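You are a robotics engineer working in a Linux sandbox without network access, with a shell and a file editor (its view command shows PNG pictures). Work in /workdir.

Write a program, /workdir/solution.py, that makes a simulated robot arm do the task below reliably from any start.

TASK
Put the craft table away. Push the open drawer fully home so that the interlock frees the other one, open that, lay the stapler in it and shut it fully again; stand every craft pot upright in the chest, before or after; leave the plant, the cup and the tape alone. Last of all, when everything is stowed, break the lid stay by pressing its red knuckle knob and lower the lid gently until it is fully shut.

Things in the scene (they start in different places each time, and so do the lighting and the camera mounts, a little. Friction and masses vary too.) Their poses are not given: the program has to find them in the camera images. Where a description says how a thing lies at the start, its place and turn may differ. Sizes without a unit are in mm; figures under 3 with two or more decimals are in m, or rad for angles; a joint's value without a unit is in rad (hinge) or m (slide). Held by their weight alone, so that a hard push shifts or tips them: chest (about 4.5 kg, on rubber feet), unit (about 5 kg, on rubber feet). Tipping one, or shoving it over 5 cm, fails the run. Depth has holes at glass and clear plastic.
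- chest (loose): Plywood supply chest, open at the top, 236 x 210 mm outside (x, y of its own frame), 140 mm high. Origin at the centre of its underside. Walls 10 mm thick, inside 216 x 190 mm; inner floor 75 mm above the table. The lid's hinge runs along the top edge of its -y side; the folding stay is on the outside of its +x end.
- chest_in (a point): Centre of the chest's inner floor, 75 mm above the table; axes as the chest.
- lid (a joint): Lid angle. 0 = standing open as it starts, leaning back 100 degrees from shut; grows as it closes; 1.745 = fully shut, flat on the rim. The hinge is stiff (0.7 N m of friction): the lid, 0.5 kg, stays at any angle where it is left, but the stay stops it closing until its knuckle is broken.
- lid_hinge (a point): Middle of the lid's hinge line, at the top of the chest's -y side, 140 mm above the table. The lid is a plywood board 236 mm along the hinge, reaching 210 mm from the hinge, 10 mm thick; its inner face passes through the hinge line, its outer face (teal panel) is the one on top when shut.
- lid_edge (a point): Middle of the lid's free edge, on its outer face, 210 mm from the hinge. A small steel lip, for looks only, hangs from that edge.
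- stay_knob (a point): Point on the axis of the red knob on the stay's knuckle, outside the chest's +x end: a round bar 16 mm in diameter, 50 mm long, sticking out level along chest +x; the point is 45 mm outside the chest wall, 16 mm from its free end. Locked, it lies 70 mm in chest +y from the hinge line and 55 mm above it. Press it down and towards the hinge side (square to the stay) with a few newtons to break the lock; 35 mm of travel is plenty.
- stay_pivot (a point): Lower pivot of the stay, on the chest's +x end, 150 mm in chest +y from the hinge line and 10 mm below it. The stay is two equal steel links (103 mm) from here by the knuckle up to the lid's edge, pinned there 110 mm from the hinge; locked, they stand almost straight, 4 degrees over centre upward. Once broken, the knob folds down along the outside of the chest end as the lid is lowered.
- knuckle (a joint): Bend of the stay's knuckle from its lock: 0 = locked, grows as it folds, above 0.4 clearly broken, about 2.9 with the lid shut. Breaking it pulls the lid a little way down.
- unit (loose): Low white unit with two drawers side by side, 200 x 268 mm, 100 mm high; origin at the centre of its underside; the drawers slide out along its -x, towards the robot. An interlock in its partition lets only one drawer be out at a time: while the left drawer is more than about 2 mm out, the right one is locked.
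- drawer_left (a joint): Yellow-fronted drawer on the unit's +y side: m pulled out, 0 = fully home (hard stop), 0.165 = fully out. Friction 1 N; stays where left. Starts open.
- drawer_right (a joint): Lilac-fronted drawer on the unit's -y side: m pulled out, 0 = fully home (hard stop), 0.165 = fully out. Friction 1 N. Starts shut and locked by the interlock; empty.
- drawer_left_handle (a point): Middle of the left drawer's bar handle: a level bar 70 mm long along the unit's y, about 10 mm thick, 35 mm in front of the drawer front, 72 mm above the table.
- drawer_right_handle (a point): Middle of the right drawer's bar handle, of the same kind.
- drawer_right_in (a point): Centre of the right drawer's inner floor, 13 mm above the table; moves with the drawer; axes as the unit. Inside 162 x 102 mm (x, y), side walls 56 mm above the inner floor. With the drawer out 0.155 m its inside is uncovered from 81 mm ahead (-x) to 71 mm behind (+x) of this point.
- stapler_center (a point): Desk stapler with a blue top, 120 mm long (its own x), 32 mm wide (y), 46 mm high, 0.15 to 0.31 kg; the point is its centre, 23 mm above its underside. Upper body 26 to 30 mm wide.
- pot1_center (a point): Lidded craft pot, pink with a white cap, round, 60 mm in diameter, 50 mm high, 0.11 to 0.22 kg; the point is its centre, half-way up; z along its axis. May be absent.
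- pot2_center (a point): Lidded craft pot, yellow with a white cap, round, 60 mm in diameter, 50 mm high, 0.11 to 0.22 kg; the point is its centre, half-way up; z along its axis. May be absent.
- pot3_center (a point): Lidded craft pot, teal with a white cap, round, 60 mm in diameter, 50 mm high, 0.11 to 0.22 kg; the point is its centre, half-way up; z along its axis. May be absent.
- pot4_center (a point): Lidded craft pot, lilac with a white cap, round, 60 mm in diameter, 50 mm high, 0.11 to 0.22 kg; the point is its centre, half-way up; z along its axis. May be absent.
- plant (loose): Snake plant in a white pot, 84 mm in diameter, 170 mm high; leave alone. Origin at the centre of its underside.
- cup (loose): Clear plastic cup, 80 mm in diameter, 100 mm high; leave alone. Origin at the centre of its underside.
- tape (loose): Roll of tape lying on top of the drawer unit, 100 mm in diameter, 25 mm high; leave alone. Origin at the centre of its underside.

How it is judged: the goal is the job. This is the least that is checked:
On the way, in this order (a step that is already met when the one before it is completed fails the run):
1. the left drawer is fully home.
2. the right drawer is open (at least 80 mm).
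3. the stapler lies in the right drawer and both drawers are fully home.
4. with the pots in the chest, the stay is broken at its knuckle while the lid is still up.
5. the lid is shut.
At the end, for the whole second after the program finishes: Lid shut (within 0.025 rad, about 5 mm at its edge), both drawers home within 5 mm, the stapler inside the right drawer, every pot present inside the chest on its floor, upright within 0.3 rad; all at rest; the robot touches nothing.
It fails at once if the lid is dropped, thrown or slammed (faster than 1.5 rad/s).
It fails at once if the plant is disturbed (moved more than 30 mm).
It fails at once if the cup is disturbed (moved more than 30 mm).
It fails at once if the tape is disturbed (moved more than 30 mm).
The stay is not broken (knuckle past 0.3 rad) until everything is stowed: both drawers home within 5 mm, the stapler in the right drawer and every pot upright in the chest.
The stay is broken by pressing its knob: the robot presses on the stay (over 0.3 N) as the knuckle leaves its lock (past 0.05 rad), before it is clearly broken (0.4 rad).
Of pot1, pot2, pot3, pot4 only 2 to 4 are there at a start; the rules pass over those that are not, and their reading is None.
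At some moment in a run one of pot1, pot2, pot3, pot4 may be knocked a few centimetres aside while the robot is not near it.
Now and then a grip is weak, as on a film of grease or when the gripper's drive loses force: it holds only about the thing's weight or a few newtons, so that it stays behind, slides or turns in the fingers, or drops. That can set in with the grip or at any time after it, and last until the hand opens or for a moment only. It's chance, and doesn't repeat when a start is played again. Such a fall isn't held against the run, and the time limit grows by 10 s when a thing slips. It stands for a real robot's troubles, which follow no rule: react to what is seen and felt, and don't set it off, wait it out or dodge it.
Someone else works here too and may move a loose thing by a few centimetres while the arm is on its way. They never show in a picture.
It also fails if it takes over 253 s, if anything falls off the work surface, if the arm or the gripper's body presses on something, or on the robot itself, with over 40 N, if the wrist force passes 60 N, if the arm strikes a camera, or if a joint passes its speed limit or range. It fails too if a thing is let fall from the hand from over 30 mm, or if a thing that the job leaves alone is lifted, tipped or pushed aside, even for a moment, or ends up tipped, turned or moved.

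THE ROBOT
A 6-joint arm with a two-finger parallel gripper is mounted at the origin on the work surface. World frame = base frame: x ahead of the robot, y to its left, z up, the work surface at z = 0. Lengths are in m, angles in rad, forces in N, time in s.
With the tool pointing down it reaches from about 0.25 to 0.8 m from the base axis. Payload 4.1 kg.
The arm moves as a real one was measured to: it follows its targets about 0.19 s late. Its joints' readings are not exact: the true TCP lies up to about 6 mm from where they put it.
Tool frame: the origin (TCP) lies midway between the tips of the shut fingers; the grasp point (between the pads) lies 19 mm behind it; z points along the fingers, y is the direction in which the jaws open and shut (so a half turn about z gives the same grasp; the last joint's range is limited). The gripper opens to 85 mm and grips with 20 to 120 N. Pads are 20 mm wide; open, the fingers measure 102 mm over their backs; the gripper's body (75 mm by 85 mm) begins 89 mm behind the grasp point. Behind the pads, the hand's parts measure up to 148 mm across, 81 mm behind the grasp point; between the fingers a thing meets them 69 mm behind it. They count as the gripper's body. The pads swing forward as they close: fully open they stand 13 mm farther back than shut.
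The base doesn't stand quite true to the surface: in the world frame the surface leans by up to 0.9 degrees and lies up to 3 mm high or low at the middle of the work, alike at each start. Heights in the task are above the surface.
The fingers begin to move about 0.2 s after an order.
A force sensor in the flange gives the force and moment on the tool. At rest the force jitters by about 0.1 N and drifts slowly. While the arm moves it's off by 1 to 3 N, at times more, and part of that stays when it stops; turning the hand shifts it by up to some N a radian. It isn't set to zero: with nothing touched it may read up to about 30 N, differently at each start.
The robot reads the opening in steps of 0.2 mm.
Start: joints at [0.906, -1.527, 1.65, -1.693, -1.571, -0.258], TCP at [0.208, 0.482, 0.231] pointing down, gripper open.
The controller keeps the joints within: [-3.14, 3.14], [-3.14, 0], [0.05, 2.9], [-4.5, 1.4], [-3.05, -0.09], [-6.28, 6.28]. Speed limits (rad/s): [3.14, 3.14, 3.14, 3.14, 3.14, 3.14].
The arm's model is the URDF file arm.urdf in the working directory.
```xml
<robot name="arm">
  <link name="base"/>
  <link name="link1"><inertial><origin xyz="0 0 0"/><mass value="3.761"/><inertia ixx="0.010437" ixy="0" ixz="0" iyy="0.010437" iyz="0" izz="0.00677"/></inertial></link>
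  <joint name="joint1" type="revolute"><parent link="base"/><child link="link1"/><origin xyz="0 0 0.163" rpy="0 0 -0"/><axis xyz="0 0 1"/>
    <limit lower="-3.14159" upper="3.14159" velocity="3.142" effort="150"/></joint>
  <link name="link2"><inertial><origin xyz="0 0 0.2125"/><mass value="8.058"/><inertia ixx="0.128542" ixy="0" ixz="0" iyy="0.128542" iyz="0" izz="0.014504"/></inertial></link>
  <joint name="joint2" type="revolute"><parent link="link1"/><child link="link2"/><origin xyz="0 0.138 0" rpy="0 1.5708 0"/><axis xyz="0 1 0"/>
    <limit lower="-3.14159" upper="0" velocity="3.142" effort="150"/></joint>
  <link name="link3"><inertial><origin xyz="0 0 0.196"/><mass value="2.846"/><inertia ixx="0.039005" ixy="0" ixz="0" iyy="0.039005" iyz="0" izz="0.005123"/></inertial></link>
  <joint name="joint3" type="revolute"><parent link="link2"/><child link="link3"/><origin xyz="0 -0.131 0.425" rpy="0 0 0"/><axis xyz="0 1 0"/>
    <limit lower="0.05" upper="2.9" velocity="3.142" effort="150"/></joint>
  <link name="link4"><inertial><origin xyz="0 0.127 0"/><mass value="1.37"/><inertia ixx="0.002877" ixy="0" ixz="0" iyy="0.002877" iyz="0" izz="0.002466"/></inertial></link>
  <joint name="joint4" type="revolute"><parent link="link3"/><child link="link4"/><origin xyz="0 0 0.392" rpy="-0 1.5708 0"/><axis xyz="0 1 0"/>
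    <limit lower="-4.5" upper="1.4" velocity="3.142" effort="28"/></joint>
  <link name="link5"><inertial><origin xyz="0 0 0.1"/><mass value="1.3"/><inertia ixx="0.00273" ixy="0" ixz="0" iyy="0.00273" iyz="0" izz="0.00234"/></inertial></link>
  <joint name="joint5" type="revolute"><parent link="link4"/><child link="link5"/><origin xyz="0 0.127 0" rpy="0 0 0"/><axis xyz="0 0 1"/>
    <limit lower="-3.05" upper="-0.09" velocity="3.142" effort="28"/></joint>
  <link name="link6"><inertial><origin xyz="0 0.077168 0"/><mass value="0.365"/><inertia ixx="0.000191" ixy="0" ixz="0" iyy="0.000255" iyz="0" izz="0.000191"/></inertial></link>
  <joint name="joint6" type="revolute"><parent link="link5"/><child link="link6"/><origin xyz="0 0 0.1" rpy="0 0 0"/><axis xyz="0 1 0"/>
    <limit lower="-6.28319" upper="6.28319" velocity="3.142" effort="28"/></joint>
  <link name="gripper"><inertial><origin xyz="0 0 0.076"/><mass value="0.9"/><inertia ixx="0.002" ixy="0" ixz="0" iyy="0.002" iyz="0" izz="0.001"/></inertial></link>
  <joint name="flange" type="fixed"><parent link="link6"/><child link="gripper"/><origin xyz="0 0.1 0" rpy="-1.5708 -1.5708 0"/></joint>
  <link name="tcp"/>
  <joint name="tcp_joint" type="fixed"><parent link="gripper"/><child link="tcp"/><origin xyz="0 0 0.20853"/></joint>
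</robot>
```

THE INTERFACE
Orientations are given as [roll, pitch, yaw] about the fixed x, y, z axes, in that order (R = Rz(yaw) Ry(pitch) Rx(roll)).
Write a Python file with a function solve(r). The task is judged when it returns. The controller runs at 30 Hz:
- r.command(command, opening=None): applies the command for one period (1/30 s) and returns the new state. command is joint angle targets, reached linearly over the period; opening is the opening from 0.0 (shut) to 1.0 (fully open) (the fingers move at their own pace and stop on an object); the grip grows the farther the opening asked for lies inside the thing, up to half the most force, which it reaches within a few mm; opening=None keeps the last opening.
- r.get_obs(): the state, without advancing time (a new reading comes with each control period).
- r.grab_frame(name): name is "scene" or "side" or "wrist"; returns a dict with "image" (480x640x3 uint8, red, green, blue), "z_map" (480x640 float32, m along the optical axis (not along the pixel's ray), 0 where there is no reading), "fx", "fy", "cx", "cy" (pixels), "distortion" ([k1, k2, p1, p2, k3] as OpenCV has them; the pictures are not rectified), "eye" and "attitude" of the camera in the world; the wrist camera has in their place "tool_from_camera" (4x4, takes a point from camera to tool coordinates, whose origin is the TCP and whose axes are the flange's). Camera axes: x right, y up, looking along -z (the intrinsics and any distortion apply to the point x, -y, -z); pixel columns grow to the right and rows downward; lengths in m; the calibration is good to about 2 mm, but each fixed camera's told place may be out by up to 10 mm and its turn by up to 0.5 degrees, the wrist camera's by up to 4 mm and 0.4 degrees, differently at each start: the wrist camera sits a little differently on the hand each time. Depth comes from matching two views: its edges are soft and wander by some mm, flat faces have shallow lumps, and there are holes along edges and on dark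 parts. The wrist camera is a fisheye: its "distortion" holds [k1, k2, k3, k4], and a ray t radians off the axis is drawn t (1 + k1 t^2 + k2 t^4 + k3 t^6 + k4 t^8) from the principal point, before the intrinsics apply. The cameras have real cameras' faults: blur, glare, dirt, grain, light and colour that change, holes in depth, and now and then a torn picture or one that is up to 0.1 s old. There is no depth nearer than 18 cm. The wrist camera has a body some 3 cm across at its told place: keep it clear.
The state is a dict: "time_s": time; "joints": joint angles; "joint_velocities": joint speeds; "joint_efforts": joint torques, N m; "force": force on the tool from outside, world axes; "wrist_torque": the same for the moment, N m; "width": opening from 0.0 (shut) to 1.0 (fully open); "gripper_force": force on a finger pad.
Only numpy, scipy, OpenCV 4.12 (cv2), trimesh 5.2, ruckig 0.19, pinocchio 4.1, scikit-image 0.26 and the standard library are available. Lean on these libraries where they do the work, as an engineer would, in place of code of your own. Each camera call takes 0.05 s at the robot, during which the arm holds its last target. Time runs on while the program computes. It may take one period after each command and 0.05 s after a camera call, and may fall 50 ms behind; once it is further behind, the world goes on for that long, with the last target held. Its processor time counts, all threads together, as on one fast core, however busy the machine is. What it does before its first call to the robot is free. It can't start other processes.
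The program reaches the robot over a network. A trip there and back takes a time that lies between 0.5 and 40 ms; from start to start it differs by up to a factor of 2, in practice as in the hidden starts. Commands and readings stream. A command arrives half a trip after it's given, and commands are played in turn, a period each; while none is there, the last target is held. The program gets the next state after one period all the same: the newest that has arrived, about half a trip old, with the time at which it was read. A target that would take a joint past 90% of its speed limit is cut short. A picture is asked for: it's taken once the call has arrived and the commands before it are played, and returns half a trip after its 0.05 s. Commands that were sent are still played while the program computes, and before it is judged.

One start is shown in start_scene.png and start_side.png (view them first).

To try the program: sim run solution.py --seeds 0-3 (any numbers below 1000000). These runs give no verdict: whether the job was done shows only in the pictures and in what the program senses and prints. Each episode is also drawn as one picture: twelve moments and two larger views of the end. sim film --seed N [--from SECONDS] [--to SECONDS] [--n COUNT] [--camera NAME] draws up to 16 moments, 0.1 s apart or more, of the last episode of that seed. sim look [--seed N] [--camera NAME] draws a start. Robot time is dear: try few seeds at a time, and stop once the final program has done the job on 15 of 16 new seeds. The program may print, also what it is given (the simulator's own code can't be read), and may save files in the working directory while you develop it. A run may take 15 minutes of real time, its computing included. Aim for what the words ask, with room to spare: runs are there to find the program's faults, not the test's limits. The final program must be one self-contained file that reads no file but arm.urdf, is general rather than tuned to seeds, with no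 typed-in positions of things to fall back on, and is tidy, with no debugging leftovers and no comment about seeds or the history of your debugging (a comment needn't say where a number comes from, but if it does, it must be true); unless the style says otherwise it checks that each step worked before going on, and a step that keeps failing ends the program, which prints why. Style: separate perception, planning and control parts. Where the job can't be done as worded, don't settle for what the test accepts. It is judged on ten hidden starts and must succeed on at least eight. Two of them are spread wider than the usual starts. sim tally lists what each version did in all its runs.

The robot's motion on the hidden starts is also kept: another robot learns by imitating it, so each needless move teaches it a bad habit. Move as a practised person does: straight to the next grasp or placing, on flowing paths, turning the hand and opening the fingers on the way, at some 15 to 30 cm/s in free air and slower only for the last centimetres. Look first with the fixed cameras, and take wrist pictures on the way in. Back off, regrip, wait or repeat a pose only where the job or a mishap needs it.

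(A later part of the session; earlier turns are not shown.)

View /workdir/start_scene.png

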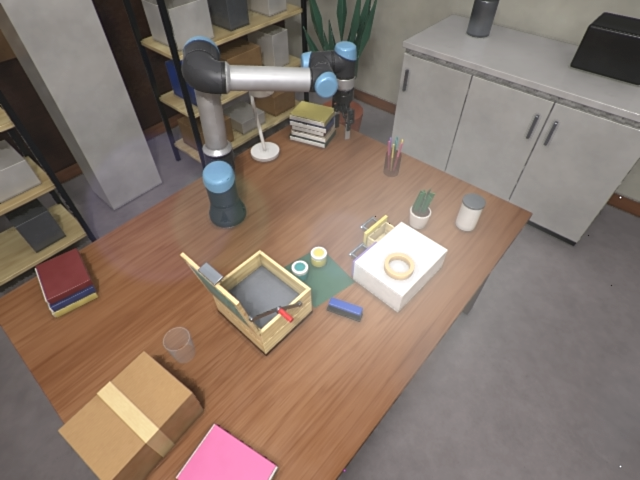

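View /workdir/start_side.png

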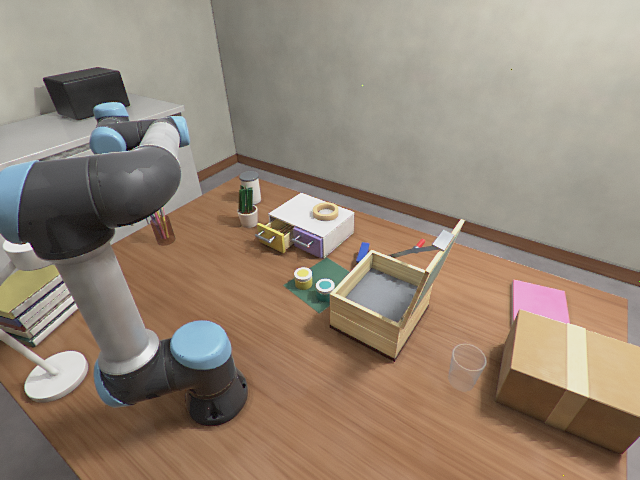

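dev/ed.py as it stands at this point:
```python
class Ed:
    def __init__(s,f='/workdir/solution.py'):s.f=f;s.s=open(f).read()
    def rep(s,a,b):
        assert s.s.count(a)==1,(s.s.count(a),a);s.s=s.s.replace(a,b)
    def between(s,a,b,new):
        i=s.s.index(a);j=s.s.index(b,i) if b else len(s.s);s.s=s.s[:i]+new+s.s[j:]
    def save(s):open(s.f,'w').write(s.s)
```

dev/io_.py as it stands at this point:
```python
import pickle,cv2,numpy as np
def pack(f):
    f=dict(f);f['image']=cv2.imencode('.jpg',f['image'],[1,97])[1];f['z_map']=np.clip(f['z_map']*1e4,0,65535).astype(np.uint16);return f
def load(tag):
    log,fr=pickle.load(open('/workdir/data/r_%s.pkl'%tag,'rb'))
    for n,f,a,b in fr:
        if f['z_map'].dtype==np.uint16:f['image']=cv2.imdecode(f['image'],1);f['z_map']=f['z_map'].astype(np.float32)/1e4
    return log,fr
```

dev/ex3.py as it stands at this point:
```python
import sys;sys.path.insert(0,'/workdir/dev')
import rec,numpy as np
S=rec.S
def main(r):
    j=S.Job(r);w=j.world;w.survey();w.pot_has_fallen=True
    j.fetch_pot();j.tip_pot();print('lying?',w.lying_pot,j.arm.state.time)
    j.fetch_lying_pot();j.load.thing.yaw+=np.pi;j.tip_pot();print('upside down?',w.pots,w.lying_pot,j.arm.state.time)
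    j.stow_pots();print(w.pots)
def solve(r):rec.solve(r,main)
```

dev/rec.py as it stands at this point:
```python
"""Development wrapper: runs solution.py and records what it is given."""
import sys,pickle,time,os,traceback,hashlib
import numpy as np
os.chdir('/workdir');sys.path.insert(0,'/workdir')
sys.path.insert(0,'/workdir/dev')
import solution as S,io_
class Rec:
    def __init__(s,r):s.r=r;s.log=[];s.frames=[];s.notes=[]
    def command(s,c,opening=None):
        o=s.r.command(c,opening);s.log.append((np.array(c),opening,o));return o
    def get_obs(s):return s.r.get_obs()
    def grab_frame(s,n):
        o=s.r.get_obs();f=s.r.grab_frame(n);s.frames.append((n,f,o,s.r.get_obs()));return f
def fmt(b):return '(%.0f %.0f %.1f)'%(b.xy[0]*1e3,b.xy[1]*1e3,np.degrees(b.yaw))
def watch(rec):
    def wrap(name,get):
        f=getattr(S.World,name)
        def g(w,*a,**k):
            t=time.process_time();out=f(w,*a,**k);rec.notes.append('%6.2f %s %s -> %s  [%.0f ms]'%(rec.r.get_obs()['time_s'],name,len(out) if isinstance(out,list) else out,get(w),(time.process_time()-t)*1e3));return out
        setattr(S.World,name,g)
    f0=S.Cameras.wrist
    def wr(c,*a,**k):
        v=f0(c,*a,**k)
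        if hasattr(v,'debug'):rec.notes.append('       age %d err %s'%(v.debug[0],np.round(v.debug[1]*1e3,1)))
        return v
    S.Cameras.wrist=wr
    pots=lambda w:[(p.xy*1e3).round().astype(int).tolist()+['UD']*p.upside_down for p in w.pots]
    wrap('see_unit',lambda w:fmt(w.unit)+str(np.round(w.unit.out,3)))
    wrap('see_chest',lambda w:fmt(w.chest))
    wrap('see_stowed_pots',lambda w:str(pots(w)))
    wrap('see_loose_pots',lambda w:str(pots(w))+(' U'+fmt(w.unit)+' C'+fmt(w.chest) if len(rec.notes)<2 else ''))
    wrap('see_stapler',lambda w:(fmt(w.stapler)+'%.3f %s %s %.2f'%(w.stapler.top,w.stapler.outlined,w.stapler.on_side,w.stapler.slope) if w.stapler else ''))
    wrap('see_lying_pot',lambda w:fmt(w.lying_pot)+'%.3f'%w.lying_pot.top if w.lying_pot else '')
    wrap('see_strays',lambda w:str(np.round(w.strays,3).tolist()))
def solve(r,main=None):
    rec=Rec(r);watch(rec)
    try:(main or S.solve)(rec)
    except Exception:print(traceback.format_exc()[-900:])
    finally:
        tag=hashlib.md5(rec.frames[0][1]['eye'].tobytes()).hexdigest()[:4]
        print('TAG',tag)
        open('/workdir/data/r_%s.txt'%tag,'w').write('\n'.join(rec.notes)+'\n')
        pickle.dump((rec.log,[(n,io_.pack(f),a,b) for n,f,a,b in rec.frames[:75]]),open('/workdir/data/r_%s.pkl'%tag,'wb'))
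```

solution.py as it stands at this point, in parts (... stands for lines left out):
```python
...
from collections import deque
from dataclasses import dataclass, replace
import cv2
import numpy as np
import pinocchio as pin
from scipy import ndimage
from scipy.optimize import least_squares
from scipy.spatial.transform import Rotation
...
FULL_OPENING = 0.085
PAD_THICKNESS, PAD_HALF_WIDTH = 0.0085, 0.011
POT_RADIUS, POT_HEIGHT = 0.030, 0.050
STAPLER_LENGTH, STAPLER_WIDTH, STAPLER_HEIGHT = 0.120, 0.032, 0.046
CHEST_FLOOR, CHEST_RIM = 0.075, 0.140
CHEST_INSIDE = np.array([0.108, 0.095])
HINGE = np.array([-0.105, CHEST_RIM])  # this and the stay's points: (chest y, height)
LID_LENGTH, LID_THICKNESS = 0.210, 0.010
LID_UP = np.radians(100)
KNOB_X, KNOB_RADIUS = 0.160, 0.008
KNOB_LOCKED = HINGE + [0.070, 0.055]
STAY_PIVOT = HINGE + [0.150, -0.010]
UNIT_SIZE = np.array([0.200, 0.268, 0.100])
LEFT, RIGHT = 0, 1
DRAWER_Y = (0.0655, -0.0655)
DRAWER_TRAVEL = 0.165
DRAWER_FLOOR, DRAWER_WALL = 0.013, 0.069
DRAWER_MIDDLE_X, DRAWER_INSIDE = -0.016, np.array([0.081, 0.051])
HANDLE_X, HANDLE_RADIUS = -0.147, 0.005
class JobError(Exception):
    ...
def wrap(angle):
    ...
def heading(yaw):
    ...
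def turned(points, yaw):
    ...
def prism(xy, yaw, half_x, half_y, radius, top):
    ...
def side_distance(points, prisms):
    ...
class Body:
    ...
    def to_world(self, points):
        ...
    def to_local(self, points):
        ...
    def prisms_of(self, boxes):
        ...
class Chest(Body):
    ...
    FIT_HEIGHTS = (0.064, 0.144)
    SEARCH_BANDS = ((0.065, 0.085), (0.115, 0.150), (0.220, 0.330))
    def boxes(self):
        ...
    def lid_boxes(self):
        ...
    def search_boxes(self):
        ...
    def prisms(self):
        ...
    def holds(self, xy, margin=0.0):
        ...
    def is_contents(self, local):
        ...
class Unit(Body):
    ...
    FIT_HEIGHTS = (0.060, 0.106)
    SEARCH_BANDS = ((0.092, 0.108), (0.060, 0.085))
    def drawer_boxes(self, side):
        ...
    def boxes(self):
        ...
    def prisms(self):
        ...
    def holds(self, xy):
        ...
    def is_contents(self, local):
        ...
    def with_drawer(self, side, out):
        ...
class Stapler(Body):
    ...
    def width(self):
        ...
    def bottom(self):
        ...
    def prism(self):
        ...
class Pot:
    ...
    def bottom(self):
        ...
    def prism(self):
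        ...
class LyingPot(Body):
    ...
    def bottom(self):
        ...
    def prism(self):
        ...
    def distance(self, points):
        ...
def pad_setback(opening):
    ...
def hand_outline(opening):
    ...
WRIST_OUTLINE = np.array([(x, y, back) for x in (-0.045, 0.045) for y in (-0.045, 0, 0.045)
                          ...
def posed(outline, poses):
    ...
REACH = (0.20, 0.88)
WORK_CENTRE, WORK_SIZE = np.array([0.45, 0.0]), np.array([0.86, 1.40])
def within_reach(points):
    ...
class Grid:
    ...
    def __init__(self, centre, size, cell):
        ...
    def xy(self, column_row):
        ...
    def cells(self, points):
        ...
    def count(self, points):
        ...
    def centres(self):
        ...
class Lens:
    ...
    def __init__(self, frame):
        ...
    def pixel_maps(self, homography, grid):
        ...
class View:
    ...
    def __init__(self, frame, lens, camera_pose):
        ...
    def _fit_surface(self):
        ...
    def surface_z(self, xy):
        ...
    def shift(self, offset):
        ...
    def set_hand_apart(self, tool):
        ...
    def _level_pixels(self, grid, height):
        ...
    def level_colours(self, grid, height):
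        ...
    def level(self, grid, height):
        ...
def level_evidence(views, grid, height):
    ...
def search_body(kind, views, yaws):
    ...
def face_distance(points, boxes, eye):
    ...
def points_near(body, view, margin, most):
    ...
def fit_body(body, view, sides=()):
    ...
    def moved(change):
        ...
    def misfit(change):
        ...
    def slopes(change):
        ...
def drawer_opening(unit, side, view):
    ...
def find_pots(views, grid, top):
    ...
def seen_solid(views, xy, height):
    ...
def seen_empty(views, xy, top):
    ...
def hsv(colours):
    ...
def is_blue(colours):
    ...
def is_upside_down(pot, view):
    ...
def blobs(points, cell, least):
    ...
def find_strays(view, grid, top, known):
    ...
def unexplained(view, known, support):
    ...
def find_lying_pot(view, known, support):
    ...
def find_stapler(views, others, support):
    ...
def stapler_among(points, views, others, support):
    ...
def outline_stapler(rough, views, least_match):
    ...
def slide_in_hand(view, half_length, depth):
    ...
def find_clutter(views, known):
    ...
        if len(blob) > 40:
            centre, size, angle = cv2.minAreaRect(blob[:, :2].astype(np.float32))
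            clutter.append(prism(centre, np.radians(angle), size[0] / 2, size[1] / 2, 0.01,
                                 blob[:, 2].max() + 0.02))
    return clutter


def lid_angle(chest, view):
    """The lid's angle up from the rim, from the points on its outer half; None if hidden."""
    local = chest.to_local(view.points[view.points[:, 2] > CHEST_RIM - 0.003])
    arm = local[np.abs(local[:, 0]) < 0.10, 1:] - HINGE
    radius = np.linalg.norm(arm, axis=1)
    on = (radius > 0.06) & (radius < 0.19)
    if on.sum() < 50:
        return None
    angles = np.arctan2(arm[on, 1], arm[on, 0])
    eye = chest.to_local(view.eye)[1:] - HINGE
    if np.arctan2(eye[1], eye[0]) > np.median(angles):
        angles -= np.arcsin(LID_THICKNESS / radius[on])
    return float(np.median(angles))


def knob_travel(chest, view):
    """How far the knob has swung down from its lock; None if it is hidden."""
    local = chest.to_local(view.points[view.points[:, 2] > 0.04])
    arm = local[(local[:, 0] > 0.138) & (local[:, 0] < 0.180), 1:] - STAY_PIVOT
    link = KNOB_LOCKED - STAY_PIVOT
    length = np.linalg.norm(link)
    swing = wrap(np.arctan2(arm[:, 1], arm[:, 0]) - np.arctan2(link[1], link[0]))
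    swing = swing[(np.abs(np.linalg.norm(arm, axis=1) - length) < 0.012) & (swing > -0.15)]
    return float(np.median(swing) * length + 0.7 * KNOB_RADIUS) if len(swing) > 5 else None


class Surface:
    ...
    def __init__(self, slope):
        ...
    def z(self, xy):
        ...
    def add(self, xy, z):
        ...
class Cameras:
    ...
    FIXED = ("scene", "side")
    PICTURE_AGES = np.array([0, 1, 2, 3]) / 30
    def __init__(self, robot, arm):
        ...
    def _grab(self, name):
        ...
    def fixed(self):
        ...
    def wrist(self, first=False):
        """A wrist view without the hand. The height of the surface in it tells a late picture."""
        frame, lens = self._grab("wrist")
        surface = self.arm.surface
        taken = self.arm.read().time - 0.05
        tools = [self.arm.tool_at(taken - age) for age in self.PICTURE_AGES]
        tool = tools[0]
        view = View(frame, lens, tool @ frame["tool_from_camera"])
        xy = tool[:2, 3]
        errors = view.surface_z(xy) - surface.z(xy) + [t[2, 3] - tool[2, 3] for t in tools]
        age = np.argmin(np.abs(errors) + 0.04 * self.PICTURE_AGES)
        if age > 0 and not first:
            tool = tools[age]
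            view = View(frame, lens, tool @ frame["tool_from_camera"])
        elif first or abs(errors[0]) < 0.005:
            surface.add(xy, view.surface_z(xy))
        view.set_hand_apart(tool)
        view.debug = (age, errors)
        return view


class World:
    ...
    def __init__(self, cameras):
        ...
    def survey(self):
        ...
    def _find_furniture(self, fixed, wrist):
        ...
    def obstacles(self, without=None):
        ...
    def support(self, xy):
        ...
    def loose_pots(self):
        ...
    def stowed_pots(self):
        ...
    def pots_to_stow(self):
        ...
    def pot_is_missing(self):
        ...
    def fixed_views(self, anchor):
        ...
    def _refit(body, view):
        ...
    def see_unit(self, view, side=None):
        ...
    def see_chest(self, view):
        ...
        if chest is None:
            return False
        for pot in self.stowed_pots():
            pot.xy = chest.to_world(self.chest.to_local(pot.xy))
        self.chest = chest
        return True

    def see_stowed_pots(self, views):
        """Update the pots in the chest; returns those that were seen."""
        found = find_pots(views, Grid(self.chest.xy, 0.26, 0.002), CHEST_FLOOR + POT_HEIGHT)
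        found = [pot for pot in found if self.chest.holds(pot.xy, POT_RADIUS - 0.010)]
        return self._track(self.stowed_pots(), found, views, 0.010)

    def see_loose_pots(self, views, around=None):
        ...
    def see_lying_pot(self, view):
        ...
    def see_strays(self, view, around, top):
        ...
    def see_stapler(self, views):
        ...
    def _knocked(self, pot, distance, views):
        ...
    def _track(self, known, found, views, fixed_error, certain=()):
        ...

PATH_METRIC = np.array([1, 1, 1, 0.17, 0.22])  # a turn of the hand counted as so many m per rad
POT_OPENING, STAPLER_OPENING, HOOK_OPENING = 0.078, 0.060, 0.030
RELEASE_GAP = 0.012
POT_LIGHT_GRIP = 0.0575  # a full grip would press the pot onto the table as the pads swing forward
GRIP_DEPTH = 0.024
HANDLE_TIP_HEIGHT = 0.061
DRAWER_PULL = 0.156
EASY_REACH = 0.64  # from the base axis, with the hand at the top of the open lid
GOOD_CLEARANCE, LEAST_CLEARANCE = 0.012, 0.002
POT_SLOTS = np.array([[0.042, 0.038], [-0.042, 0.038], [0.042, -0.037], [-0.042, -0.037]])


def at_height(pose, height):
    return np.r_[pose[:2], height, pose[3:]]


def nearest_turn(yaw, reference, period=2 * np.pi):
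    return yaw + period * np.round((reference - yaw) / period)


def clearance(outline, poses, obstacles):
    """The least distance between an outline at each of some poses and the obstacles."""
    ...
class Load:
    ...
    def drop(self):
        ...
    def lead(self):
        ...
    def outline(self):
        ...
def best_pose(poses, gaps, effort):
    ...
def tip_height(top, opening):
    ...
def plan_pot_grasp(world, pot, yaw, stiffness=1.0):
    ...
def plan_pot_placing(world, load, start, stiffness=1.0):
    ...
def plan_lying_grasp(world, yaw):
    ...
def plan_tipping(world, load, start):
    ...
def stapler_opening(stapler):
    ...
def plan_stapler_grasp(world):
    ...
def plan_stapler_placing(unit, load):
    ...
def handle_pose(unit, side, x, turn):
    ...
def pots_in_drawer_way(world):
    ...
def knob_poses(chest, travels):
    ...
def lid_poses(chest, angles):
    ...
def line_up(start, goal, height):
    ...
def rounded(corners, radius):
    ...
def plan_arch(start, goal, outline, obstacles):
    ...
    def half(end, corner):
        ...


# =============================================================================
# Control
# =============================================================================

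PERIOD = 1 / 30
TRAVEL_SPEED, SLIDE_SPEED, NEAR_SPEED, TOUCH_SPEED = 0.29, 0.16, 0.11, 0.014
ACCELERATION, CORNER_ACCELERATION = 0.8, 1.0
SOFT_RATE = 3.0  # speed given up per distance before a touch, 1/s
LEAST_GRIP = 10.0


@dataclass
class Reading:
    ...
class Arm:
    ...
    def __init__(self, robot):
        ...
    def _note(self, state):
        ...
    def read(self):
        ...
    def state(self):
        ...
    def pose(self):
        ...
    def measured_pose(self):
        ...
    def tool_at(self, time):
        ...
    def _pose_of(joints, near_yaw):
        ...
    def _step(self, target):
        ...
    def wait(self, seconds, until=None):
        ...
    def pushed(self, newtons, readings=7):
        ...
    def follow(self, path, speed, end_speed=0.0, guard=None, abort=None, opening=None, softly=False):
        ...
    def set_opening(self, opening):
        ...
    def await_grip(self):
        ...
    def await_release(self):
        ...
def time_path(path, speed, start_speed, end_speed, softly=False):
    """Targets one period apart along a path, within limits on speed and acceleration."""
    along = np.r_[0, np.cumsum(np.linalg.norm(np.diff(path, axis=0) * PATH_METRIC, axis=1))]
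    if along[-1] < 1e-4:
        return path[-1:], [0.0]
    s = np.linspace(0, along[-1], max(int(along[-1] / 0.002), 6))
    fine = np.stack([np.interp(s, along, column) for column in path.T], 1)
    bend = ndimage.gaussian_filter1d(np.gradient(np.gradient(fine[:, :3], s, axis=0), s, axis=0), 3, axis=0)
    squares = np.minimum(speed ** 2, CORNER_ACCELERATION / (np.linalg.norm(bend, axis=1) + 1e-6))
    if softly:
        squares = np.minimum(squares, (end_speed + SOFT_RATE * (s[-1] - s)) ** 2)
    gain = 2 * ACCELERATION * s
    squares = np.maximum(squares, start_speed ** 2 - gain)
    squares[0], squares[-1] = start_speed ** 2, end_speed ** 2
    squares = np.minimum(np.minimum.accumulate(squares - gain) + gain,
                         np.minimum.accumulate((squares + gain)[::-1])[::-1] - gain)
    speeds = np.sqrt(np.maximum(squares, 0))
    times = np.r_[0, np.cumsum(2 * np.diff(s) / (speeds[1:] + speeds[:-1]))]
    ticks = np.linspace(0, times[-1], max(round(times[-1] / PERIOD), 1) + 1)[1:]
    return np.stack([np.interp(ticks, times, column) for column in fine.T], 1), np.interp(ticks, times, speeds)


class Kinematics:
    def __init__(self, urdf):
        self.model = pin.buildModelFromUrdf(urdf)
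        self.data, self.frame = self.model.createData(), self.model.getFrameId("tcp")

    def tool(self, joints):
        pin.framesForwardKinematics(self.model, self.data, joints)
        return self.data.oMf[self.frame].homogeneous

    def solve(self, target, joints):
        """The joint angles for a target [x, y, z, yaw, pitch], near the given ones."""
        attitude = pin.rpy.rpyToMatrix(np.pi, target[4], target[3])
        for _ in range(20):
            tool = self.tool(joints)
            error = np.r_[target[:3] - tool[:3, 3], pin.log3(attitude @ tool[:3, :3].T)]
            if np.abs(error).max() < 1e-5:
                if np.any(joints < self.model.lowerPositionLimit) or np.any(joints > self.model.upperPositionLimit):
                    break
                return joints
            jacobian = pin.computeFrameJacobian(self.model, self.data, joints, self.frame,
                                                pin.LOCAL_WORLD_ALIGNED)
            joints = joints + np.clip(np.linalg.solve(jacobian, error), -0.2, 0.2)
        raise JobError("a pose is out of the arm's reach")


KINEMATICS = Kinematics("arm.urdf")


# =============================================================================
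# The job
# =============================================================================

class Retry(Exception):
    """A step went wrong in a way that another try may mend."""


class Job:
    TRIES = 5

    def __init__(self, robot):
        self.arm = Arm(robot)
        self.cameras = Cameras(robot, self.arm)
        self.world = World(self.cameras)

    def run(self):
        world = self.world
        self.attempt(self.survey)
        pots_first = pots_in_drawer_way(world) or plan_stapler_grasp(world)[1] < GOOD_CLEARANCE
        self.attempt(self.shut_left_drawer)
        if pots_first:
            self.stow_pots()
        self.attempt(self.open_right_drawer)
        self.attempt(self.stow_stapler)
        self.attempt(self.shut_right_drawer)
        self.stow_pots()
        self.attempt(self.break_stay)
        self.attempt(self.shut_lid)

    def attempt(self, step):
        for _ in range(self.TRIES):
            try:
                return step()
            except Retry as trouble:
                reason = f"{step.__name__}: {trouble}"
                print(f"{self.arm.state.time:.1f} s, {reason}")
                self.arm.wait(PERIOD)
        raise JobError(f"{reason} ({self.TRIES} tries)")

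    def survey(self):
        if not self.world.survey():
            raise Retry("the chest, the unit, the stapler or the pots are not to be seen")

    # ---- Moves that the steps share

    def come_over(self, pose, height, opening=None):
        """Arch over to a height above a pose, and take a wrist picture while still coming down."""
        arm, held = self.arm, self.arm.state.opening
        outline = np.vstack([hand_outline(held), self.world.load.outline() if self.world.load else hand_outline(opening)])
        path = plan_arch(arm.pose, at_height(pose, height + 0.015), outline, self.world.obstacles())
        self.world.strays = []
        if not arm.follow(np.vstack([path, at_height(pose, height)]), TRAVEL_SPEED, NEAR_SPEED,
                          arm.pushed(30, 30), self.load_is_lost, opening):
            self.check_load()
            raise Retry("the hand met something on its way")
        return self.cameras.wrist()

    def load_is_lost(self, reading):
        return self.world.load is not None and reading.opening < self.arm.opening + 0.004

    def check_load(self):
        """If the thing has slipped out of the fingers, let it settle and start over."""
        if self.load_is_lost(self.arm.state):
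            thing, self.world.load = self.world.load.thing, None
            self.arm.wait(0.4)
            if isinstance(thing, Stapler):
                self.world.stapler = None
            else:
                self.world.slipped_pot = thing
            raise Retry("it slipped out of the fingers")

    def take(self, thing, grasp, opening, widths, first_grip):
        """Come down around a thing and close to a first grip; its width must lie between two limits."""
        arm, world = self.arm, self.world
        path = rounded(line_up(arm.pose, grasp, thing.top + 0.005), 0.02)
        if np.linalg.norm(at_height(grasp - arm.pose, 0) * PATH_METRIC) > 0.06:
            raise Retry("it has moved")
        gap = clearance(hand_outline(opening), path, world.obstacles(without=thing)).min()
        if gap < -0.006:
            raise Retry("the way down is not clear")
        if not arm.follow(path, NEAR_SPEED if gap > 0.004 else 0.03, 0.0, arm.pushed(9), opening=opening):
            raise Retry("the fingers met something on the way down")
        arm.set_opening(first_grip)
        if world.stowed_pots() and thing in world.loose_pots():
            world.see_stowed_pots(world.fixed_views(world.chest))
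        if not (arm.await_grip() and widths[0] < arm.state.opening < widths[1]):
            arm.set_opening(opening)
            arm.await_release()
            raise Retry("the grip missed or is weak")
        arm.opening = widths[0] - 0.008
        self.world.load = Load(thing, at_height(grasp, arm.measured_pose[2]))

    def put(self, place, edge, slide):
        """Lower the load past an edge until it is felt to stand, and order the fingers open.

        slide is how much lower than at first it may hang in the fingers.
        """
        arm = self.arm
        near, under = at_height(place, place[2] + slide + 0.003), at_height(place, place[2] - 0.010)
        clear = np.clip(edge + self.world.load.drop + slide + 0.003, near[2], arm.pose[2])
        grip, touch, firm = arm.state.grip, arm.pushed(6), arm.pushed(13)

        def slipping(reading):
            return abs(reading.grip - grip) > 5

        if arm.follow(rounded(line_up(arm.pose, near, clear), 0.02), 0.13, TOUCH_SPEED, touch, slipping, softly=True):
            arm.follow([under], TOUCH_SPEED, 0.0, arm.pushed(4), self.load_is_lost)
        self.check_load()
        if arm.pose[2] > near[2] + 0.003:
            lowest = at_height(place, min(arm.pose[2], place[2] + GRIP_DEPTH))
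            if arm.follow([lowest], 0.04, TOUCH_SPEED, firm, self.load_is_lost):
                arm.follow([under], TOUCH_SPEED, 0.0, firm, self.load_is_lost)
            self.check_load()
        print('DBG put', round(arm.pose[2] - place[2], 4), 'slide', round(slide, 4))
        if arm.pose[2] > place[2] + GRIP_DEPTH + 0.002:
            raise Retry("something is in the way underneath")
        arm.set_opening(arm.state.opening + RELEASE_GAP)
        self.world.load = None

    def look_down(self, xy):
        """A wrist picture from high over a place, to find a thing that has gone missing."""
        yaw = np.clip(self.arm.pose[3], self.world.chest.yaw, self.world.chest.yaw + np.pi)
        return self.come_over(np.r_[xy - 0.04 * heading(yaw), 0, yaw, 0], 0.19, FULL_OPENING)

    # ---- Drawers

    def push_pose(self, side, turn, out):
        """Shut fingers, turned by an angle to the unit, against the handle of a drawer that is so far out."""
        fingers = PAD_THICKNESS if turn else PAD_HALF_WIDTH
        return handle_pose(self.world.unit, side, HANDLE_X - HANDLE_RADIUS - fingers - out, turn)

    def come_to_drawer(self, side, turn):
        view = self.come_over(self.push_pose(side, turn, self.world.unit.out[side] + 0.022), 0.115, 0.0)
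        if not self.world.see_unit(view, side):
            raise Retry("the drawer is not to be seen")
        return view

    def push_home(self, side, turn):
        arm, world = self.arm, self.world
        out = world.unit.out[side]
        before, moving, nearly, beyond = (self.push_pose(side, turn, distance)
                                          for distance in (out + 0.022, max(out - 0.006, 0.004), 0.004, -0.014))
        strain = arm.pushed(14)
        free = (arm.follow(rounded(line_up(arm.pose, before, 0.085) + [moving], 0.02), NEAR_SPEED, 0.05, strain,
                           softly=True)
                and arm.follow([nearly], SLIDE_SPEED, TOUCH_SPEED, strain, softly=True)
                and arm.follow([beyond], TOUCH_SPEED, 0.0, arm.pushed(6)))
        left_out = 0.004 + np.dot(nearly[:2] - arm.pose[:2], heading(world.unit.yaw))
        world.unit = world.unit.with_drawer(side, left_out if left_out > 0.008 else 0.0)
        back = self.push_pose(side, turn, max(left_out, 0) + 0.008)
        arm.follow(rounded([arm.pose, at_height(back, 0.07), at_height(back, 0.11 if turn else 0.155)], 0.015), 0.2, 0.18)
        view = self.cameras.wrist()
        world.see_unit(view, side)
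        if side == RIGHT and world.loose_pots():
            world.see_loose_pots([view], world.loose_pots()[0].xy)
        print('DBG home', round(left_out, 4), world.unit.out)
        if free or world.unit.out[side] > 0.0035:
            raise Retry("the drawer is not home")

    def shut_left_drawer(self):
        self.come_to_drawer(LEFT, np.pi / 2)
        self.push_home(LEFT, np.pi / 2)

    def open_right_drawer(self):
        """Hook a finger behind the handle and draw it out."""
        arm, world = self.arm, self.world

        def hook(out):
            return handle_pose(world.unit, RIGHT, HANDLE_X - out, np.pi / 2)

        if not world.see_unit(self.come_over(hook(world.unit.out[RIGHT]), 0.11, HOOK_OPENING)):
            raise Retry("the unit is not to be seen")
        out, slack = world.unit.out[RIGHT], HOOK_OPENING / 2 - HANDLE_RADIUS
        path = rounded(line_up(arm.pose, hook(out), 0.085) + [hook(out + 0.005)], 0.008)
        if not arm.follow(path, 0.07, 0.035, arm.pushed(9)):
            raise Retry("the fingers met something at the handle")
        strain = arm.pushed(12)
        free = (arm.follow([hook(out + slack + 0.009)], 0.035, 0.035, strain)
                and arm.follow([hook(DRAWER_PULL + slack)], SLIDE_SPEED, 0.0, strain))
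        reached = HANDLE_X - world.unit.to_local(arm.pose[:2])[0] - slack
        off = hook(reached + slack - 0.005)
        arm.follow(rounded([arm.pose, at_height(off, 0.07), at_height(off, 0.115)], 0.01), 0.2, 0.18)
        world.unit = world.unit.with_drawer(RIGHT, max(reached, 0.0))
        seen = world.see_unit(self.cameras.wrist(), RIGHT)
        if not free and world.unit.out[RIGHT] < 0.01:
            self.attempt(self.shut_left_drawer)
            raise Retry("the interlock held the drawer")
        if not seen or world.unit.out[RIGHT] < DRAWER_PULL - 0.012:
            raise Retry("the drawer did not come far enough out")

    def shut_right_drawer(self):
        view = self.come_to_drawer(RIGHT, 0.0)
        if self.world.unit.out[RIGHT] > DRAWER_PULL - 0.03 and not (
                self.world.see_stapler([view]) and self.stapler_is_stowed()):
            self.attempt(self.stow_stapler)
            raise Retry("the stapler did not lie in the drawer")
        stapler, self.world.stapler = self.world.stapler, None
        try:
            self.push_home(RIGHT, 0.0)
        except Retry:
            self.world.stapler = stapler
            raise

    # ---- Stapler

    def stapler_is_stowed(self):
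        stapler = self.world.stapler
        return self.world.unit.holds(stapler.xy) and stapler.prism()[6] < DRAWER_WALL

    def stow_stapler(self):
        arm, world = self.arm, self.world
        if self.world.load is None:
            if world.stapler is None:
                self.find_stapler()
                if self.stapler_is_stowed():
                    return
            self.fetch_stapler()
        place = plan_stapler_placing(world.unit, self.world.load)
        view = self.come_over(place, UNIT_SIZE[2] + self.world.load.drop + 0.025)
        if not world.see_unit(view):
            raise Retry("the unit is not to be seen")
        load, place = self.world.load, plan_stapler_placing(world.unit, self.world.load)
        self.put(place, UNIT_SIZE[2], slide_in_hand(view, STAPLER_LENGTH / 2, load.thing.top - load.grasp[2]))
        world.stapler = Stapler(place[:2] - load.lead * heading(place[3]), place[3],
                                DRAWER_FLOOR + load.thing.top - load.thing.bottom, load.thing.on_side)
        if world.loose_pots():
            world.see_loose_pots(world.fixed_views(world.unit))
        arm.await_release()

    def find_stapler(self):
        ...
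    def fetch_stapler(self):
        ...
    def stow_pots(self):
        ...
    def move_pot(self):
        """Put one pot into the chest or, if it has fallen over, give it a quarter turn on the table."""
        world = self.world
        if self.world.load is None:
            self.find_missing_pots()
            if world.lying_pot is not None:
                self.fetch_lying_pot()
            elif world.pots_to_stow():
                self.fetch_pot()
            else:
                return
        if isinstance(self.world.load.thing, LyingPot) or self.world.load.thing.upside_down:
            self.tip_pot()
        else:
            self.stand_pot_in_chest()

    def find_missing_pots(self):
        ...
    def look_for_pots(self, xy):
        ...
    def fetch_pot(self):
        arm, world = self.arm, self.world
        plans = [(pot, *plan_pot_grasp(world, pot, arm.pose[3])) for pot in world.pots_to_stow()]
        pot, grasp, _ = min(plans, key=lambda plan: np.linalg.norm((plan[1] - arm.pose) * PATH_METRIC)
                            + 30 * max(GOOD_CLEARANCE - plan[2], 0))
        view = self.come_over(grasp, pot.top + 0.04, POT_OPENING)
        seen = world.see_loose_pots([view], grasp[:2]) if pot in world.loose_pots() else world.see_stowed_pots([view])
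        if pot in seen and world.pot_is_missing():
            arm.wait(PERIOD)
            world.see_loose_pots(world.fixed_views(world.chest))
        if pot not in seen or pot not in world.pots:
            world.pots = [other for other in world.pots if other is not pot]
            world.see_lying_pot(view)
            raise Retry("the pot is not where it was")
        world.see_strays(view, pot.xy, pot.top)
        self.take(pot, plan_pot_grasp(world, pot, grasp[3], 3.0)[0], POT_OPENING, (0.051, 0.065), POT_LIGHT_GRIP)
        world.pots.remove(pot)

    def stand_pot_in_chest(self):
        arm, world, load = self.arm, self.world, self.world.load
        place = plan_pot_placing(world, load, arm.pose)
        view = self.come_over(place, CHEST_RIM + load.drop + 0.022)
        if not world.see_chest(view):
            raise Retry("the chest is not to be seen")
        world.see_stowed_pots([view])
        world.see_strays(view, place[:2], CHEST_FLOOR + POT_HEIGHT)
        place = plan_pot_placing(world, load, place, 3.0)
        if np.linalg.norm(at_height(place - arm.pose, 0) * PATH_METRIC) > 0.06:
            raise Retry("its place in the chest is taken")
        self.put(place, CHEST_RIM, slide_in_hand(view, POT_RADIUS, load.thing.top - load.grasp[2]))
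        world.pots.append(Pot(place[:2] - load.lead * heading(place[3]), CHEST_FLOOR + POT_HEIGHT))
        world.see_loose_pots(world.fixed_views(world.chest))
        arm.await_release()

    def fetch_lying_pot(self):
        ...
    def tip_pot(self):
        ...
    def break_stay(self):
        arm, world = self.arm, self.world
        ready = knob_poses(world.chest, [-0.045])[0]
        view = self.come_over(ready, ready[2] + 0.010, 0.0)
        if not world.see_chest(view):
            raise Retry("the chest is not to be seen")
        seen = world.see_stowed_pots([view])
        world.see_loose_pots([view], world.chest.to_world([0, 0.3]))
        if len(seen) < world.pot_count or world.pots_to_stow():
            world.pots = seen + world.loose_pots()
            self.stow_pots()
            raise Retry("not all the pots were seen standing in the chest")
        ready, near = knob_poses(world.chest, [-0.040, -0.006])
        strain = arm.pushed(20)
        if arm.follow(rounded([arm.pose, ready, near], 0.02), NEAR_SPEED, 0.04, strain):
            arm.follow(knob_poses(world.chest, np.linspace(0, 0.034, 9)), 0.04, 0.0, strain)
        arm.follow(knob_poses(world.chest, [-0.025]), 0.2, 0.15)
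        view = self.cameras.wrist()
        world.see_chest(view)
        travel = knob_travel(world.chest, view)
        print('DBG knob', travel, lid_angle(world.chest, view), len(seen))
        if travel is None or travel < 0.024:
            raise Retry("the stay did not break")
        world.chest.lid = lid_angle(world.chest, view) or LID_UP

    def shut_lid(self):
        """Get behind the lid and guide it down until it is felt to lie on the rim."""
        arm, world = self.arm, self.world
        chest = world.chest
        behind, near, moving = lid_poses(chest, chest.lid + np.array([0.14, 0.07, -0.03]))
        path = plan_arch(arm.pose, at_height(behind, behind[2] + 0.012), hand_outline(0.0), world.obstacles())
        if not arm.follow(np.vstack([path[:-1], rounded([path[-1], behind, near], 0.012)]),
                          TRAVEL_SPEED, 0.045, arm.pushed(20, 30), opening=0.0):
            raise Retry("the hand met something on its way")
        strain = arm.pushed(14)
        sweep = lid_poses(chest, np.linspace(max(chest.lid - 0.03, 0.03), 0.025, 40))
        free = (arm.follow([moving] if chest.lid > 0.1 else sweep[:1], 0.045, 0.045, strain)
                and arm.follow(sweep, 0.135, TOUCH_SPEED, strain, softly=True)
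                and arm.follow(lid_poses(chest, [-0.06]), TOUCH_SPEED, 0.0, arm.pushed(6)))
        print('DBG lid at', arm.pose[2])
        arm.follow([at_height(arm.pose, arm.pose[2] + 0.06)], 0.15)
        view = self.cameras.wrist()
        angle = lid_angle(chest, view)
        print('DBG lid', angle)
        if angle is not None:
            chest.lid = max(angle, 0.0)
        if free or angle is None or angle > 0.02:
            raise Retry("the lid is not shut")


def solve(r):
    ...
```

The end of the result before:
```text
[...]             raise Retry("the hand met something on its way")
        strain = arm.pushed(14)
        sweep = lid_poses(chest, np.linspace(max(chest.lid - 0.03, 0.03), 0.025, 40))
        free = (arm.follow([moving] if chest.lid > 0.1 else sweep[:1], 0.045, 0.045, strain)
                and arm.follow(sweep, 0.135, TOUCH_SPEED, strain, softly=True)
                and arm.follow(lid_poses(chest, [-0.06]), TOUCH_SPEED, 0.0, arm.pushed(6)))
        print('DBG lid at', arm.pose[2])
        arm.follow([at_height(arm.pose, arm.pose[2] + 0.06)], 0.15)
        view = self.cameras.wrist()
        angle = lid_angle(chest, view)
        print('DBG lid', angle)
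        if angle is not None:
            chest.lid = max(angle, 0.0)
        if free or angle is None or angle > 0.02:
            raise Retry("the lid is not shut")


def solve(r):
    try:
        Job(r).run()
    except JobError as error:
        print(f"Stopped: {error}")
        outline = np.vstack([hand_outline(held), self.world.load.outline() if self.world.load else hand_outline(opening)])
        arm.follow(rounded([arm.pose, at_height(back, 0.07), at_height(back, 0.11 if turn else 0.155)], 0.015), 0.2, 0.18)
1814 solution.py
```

```bash
cd /workdir/dev; cp ../solution.py sol_dbg_old.py; python - <<'E'
from ed import Ed
import re
e=Ed()
e.s=re.sub(r" *print\('DBG.*\n","",e.s)
e.rep("        view.debug = (age, errors)\n","")
e.between("def lid_angle(","def knob_travel",'''def lid_angle(chest, view):
    """The lid's angle up from the rim, from the slope of the face in view; None if it is hidden."""
    local = chest.to_local(view.points[view.points[:, 2] > CHEST_RIM - 0.003])
    arm = local[np.abs(local[:, 0]) < 0.105, 1:] - HINGE
    radius, angles = np.linalg.norm(arm, axis=1), np.arctan2(arm[:, 1], arm[:, 0])
    on = (radius > 0.04) & (radius < LID_LENGTH - 0.012)
    if on.sum() < 50:
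        return None
    rough = np.median(angles[on])
    along, across = turned(arm[on], -rough).T
    face = np.abs(across) < 0.008
    return float(rough + np.arctan(np.polyfit(along[face], across[face], 1)[0]))


''')
e.between("        outline = np.vstack([hand_outline(held)","        path = plan_arch(arm.pose, at_height(pose",'''        outline = np.vstack([hand_outline(arm.state.opening), load.outline() if load else hand_outline(opening)])
''')
e.rep("arm, held = self.arm, self.arm.state.opening","arm, load = self.arm, self.world.load")
e.rep('''        if np.linalg.norm(at_height(grasp - arm.pose, 0) * PATH_METRIC) > 0.06:''','''        if not is_nearly_over(arm.pose, grasp):''')
e.rep('''        if np.linalg.norm(at_height(place - arm.pose, 0) * PATH_METRIC) > 0.06:''','''        if not is_nearly_over(arm.pose, place):''')
e.rep('''def nearest_turn(''','''def is_nearly_over(pose, goal):
    """Whether the hand can line up with a goal on its way down."""
    return np.linalg.norm(at_height(goal - pose, 0) * PATH_METRIC) < 0.09


def nearest_turn(''')
e.between("        grip, touch, firm =","        if arm.pose[2] > place[2] + GRIP_DEPTH",'''        grip, touch, firm = arm.state.grip, arm.pushed(6), arm.pushed(13)

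        def touching_or_slipping(reading):
            return touch(reading) or abs(reading.grip - grip) > 5

        def seated_or_lost(reading):
            return firm(reading) or self.load_is_lost(reading)

        path = rounded(line_up(arm.pose, near, clear), 0.02)
        if arm.follow(path, LOWERING_SPEED, TOUCH_SPEED, touching_or_slipping, softly=True):
            arm.follow([under], TOUCH_SPEED, 0.0, arm.pushed(4))
        elif arm.pose[2] > near[2] + 0.003:
            highest_touch = at_height(place, min(arm.pose[2], place[2] + GRIP_DEPTH))
            if arm.follow([highest_touch], 0.04, TOUCH_SPEED, seated_or_lost):
                arm.follow([under], TOUCH_SPEED, 0.0, seated_or_lost)
        self.check_load()
''')
e.rep("TRAVEL_SPEED, SLIDE_SPEED, NEAR_SPEED, TOUCH_SPEED = 0.29, 0.16, 0.11, 0.014","TRAVEL_SPEED, RETREAT_SPEED, SLIDE_SPEED = 0.29, 0.20, 0.16\nLOWERING_SPEED, NEAR_SPEED, TOUCH_SPEED = 0.13, 0.11, 0.014")
e.between("    def push_home(","    def shut_left_drawer",'''    def lift_off_handle(self, pose, height):
        """Leave a handle upwards by way of a pose, and take a wrist picture while still rising."""
        path = rounded([self.arm.pose, at_height(pose, HANDLE_TIP_HEIGHT + 0.01), at_height(pose, height)], 0.012)
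        self.arm.follow(path, RETREAT_SPEED, RETREAT_SPEED)
        return self.cameras.wrist()

    def push_home(self, side, turn, look_height):
        """Push a drawer in until its stop is felt, and see that it is home; returns that view."""
        arm, world = self.arm, self.world
        out, short = world.unit.out[side], 0.004
        before, moving, nearly, beyond = (self.push_pose(side, turn, distance)
                                          for distance in (out + 0.022, max(out - 0.006, short), short, -0.014))
        path, strain = rounded(line_up(arm.pose, before, 0.085) + [moving], 0.02), arm.pushed(14)
        free = (arm.follow(path, NEAR_SPEED, 0.05, strain, softly=True)
                and arm.follow([nearly], SLIDE_SPEED, TOUCH_SPEED, strain, softly=True)
                and arm.follow([beyond], TOUCH_SPEED, 0.0, arm.pushed(6)))
        out = max(short + np.dot(nearly[:2] - arm.pose[:2], heading(world.unit.yaw)), 0.0)
        world.unit = world.unit.with_drawer(side, out)
        view = self.lift_off_handle(self.push_pose(side, turn, out + 0.008), look_height)
        if not world.see_unit(view, side) or free or world.unit.out[side] > 0.0035:
            raise Retry("the drawer is not home")
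        return view

''')
e.rep("self.push_home(LEFT, np.pi / 2)","self.push_home(LEFT, np.pi / 2, 0.115)")
e.between("        off = hook(reached","        if not free and world",'''        world.unit = world.unit.with_drawer(RIGHT, max(reached, 0.0))
        seen = world.see_unit(self.lift_off_handle(hook(reached + slack - 0.005), 0.115), RIGHT)
''')
e.between("    def shut_right_drawer","    # ---- Stapler",'''    def shut_right_drawer(self):
        world, view = self.world, self.come_to_drawer(RIGHT, 0.0)
        wide_open = world.unit.out[RIGHT] > DRAWER_PULL - 0.03
        if wide_open and not (world.see_stapler([view]) and self.stapler_is_stowed()):
            self.attempt(self.stow_stapler)
            raise Retry("the stapler did not lie in the drawer")
        # Turned this way the camera is over the unit, and must be higher to see depth on its top.
        view = self.push_home(RIGHT, 0.0, 0.155)
        world.stapler = None
        if world.loose_pots():
            world.see_loose_pots([view], world.loose_pots()[0].xy)

''')
e.between("        if self.world.load is None:\n            if world.stapler","        self.put(place, UNIT_SIZE",'''        if world.load is None:
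            if world.stapler is None:
                self.find_stapler()
                if self.stapler_is_stowed():
                    return
            self.fetch_stapler()
        load = world.load
        view = self.come_over(plan_stapler_placing(world.unit, load), UNIT_SIZE[2] + load.drop + 0.025)
        if not world.see_unit(view):
            raise Retry("the unit is not to be seen")
        place = plan_stapler_placing(world.unit, load)
''')
e.rep("        if self.world.load is None:\n            self.find_missing","        if world.load is None:\n            self.find_missing")
e.rep("isinstance(self.world.load.thing, LyingPot) or self.world.load.thing.upside_down","isinstance(world.load.thing, LyingPot) or world.load.thing.upside_down")
e.rep("        self.world.load = Load(","        world.load = Load(")
e.rep('''        seen = world.see_loose_pots([view], grasp[:2]) if pot''','''        if not world.stowed_pots():
            world.glimpse_chest(view)
        seen = world.see_loose_pots([view], grasp[:2]) if pot''')
e.rep('''    def see_stowed_pots(''','''    def glimpse_chest(self, view):
        """Improve on the fixed cameras' pose of the empty chest, if a wrist view shows enough of it."""
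        chest, share = fit_body(self.chest, view)
        if share > 0.8 and np.linalg.norm(chest.xy - self.chest.xy) < 0.03:
            self.chest = chest

    def see_stowed_pots(''')
e.rep("np.linspace(0, 0.034, 9)","np.linspace(0, KNOB_PRESS, 9)")
e.rep("DRAWER_PULL = 0.156\n","DRAWER_PULL = 0.156\nKNOB_PRESS = 0.038\n")
e.rep("[-0.025]), 0.2, 0.15)","[-0.025]), RETREAT_SPEED, 0.15)")
e.rep("travel < 0.024","travel < 0.026")
e.rep('''        if free or angle is None or angle > 0.02:
            raise Retry("the lid is not shut")
''','''        if free or angle is None or angle > 0.02:
            raise Retry("the lid is not shut")
''')
e.rep('''        self.attempt(self.shut_lid)
''','''        self.attempt(self.shut_lid)
        print(f"Done: stapler and {world.pot_count} pots stowed, drawers out by "
              f"{1000 * max(world.unit.out):.1f} mm, lid open by {world.chest.lid:.3f} rad.")
''')
e.rep("        view = self.cameras.wrist()\n        angle = lid_angle(chest, view)\n","        angle = lid_angle(chest, self.cameras.wrist())\n")
e.save()
E
cd ..; python -m pyflakes solution.py 2>/dev/null; awk 'length>120' solution.py; cat > dev/t9.py <<'E'
import sys,glob,re;sys.path.insert(0,'/workdir');sys.path.insert(0,'/workdir/dev')
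from solution import *
import io_,sol_dbg_old as O
L=None
for tag in '9621 f85d 988f 33a0 edcb 9d65'.split():
    log,fr=io_.load(tag);txt=open('data/r_%s.txt'%tag).read()
    x,y,a=map(float,re.findall(r'see_chest True -> \((\S+) (\S+) (\S+)\)',txt)[-1]);c=Chest(np.array([x,y])/1e3,np.radians(a));out=[]
    for nm,f,o,_ in [k for k in fr if k[0]=='wrist'][-3:]:
        L=L or Lens(f);T=KINEMATICS.tool(o['joints']);v=View(f,L,T@f['tool_from_camera']);v.set_hand_apart(T);out.append((round(lid_angle(c,v),3),round(O.lid_angle(c,v),3)))
    G=[]
    for nm,f,o,_ in [k for k in fr if k[0]=='wrist'][8:-3:2]:
        T=KINEMATICS.tool(o['joints']);v=View(f,L,T@f['tool_from_camera']);v.set_hand_apart(T);b,sh=fit_body(Chest(c.xy+[-.01,.008],c.yaw+.02),v);G.append((*((b.xy-c.xy)*1e3).round().tolist(),round(sh,2)))
    print(tag,out,G)
E
python dev/t9.py
```

```text
9621 [(1.758, 1.754), (1.693, 1.689), (-0.007, 0.003)] [(20.0, 12.0, 0.96), (17.0, 8.0, 0.99), (-0.0, -1.0, 0.97), (-1.0, -2.0, 0.99), (-0.0, -1.0, 0.97)]
f85d [(1.755, 1.763), (1.676, 1.683), (-0.008, 0.015)] [(3.0, -2.0, 0.96), (3.0, -1.0, 0.99), (2.0, -2.0, 0.95), (2.0, -1.0, 0.99), (0.0, 0.0, 1.0)]
988f [(1.762, 1.753), (1.694, 1.694), (-0.005, 0.005)] [(17.0, 28.0, 0.98), (16.0, 26.0, 0.99), (-2.0, -1.0, 1.0), (-3.0, -0.0, 1.0), (-3.0, -1.0, 1.0)]
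33a0 [(1.752, 1.76), (1.679, 1.684), (-0.007, 0.007)] [(1.0, -1.0, 0.98), (-10.0, 8.0, 0.0), (-10.0, 8.0, 0.0), (-1.0, -1.0, 1.0), (-1.0, 2.0, 0.99)]
edcb [(1.755, 1.759), (1.721, 1.722), (-0.007, -0.002)] [(4.0, 5.0, 0.99), (0.0, 1.0, 0.99), (2.0, -0.0, 0.99), (-1.0, -2.0, 0.99), (-2.0, -5.0, 0.98)]
9d65 [(1.759, 1.762), (1.683, 1.688), (-0.007, 0.008)] [(-20.0, 7.0, 0.95), (1.0, -1.0, 0.98), (1.0, -1.0, 0.96), (0.0, -1.0, 0.99), (0.0, -1.0, 0.99)]
```

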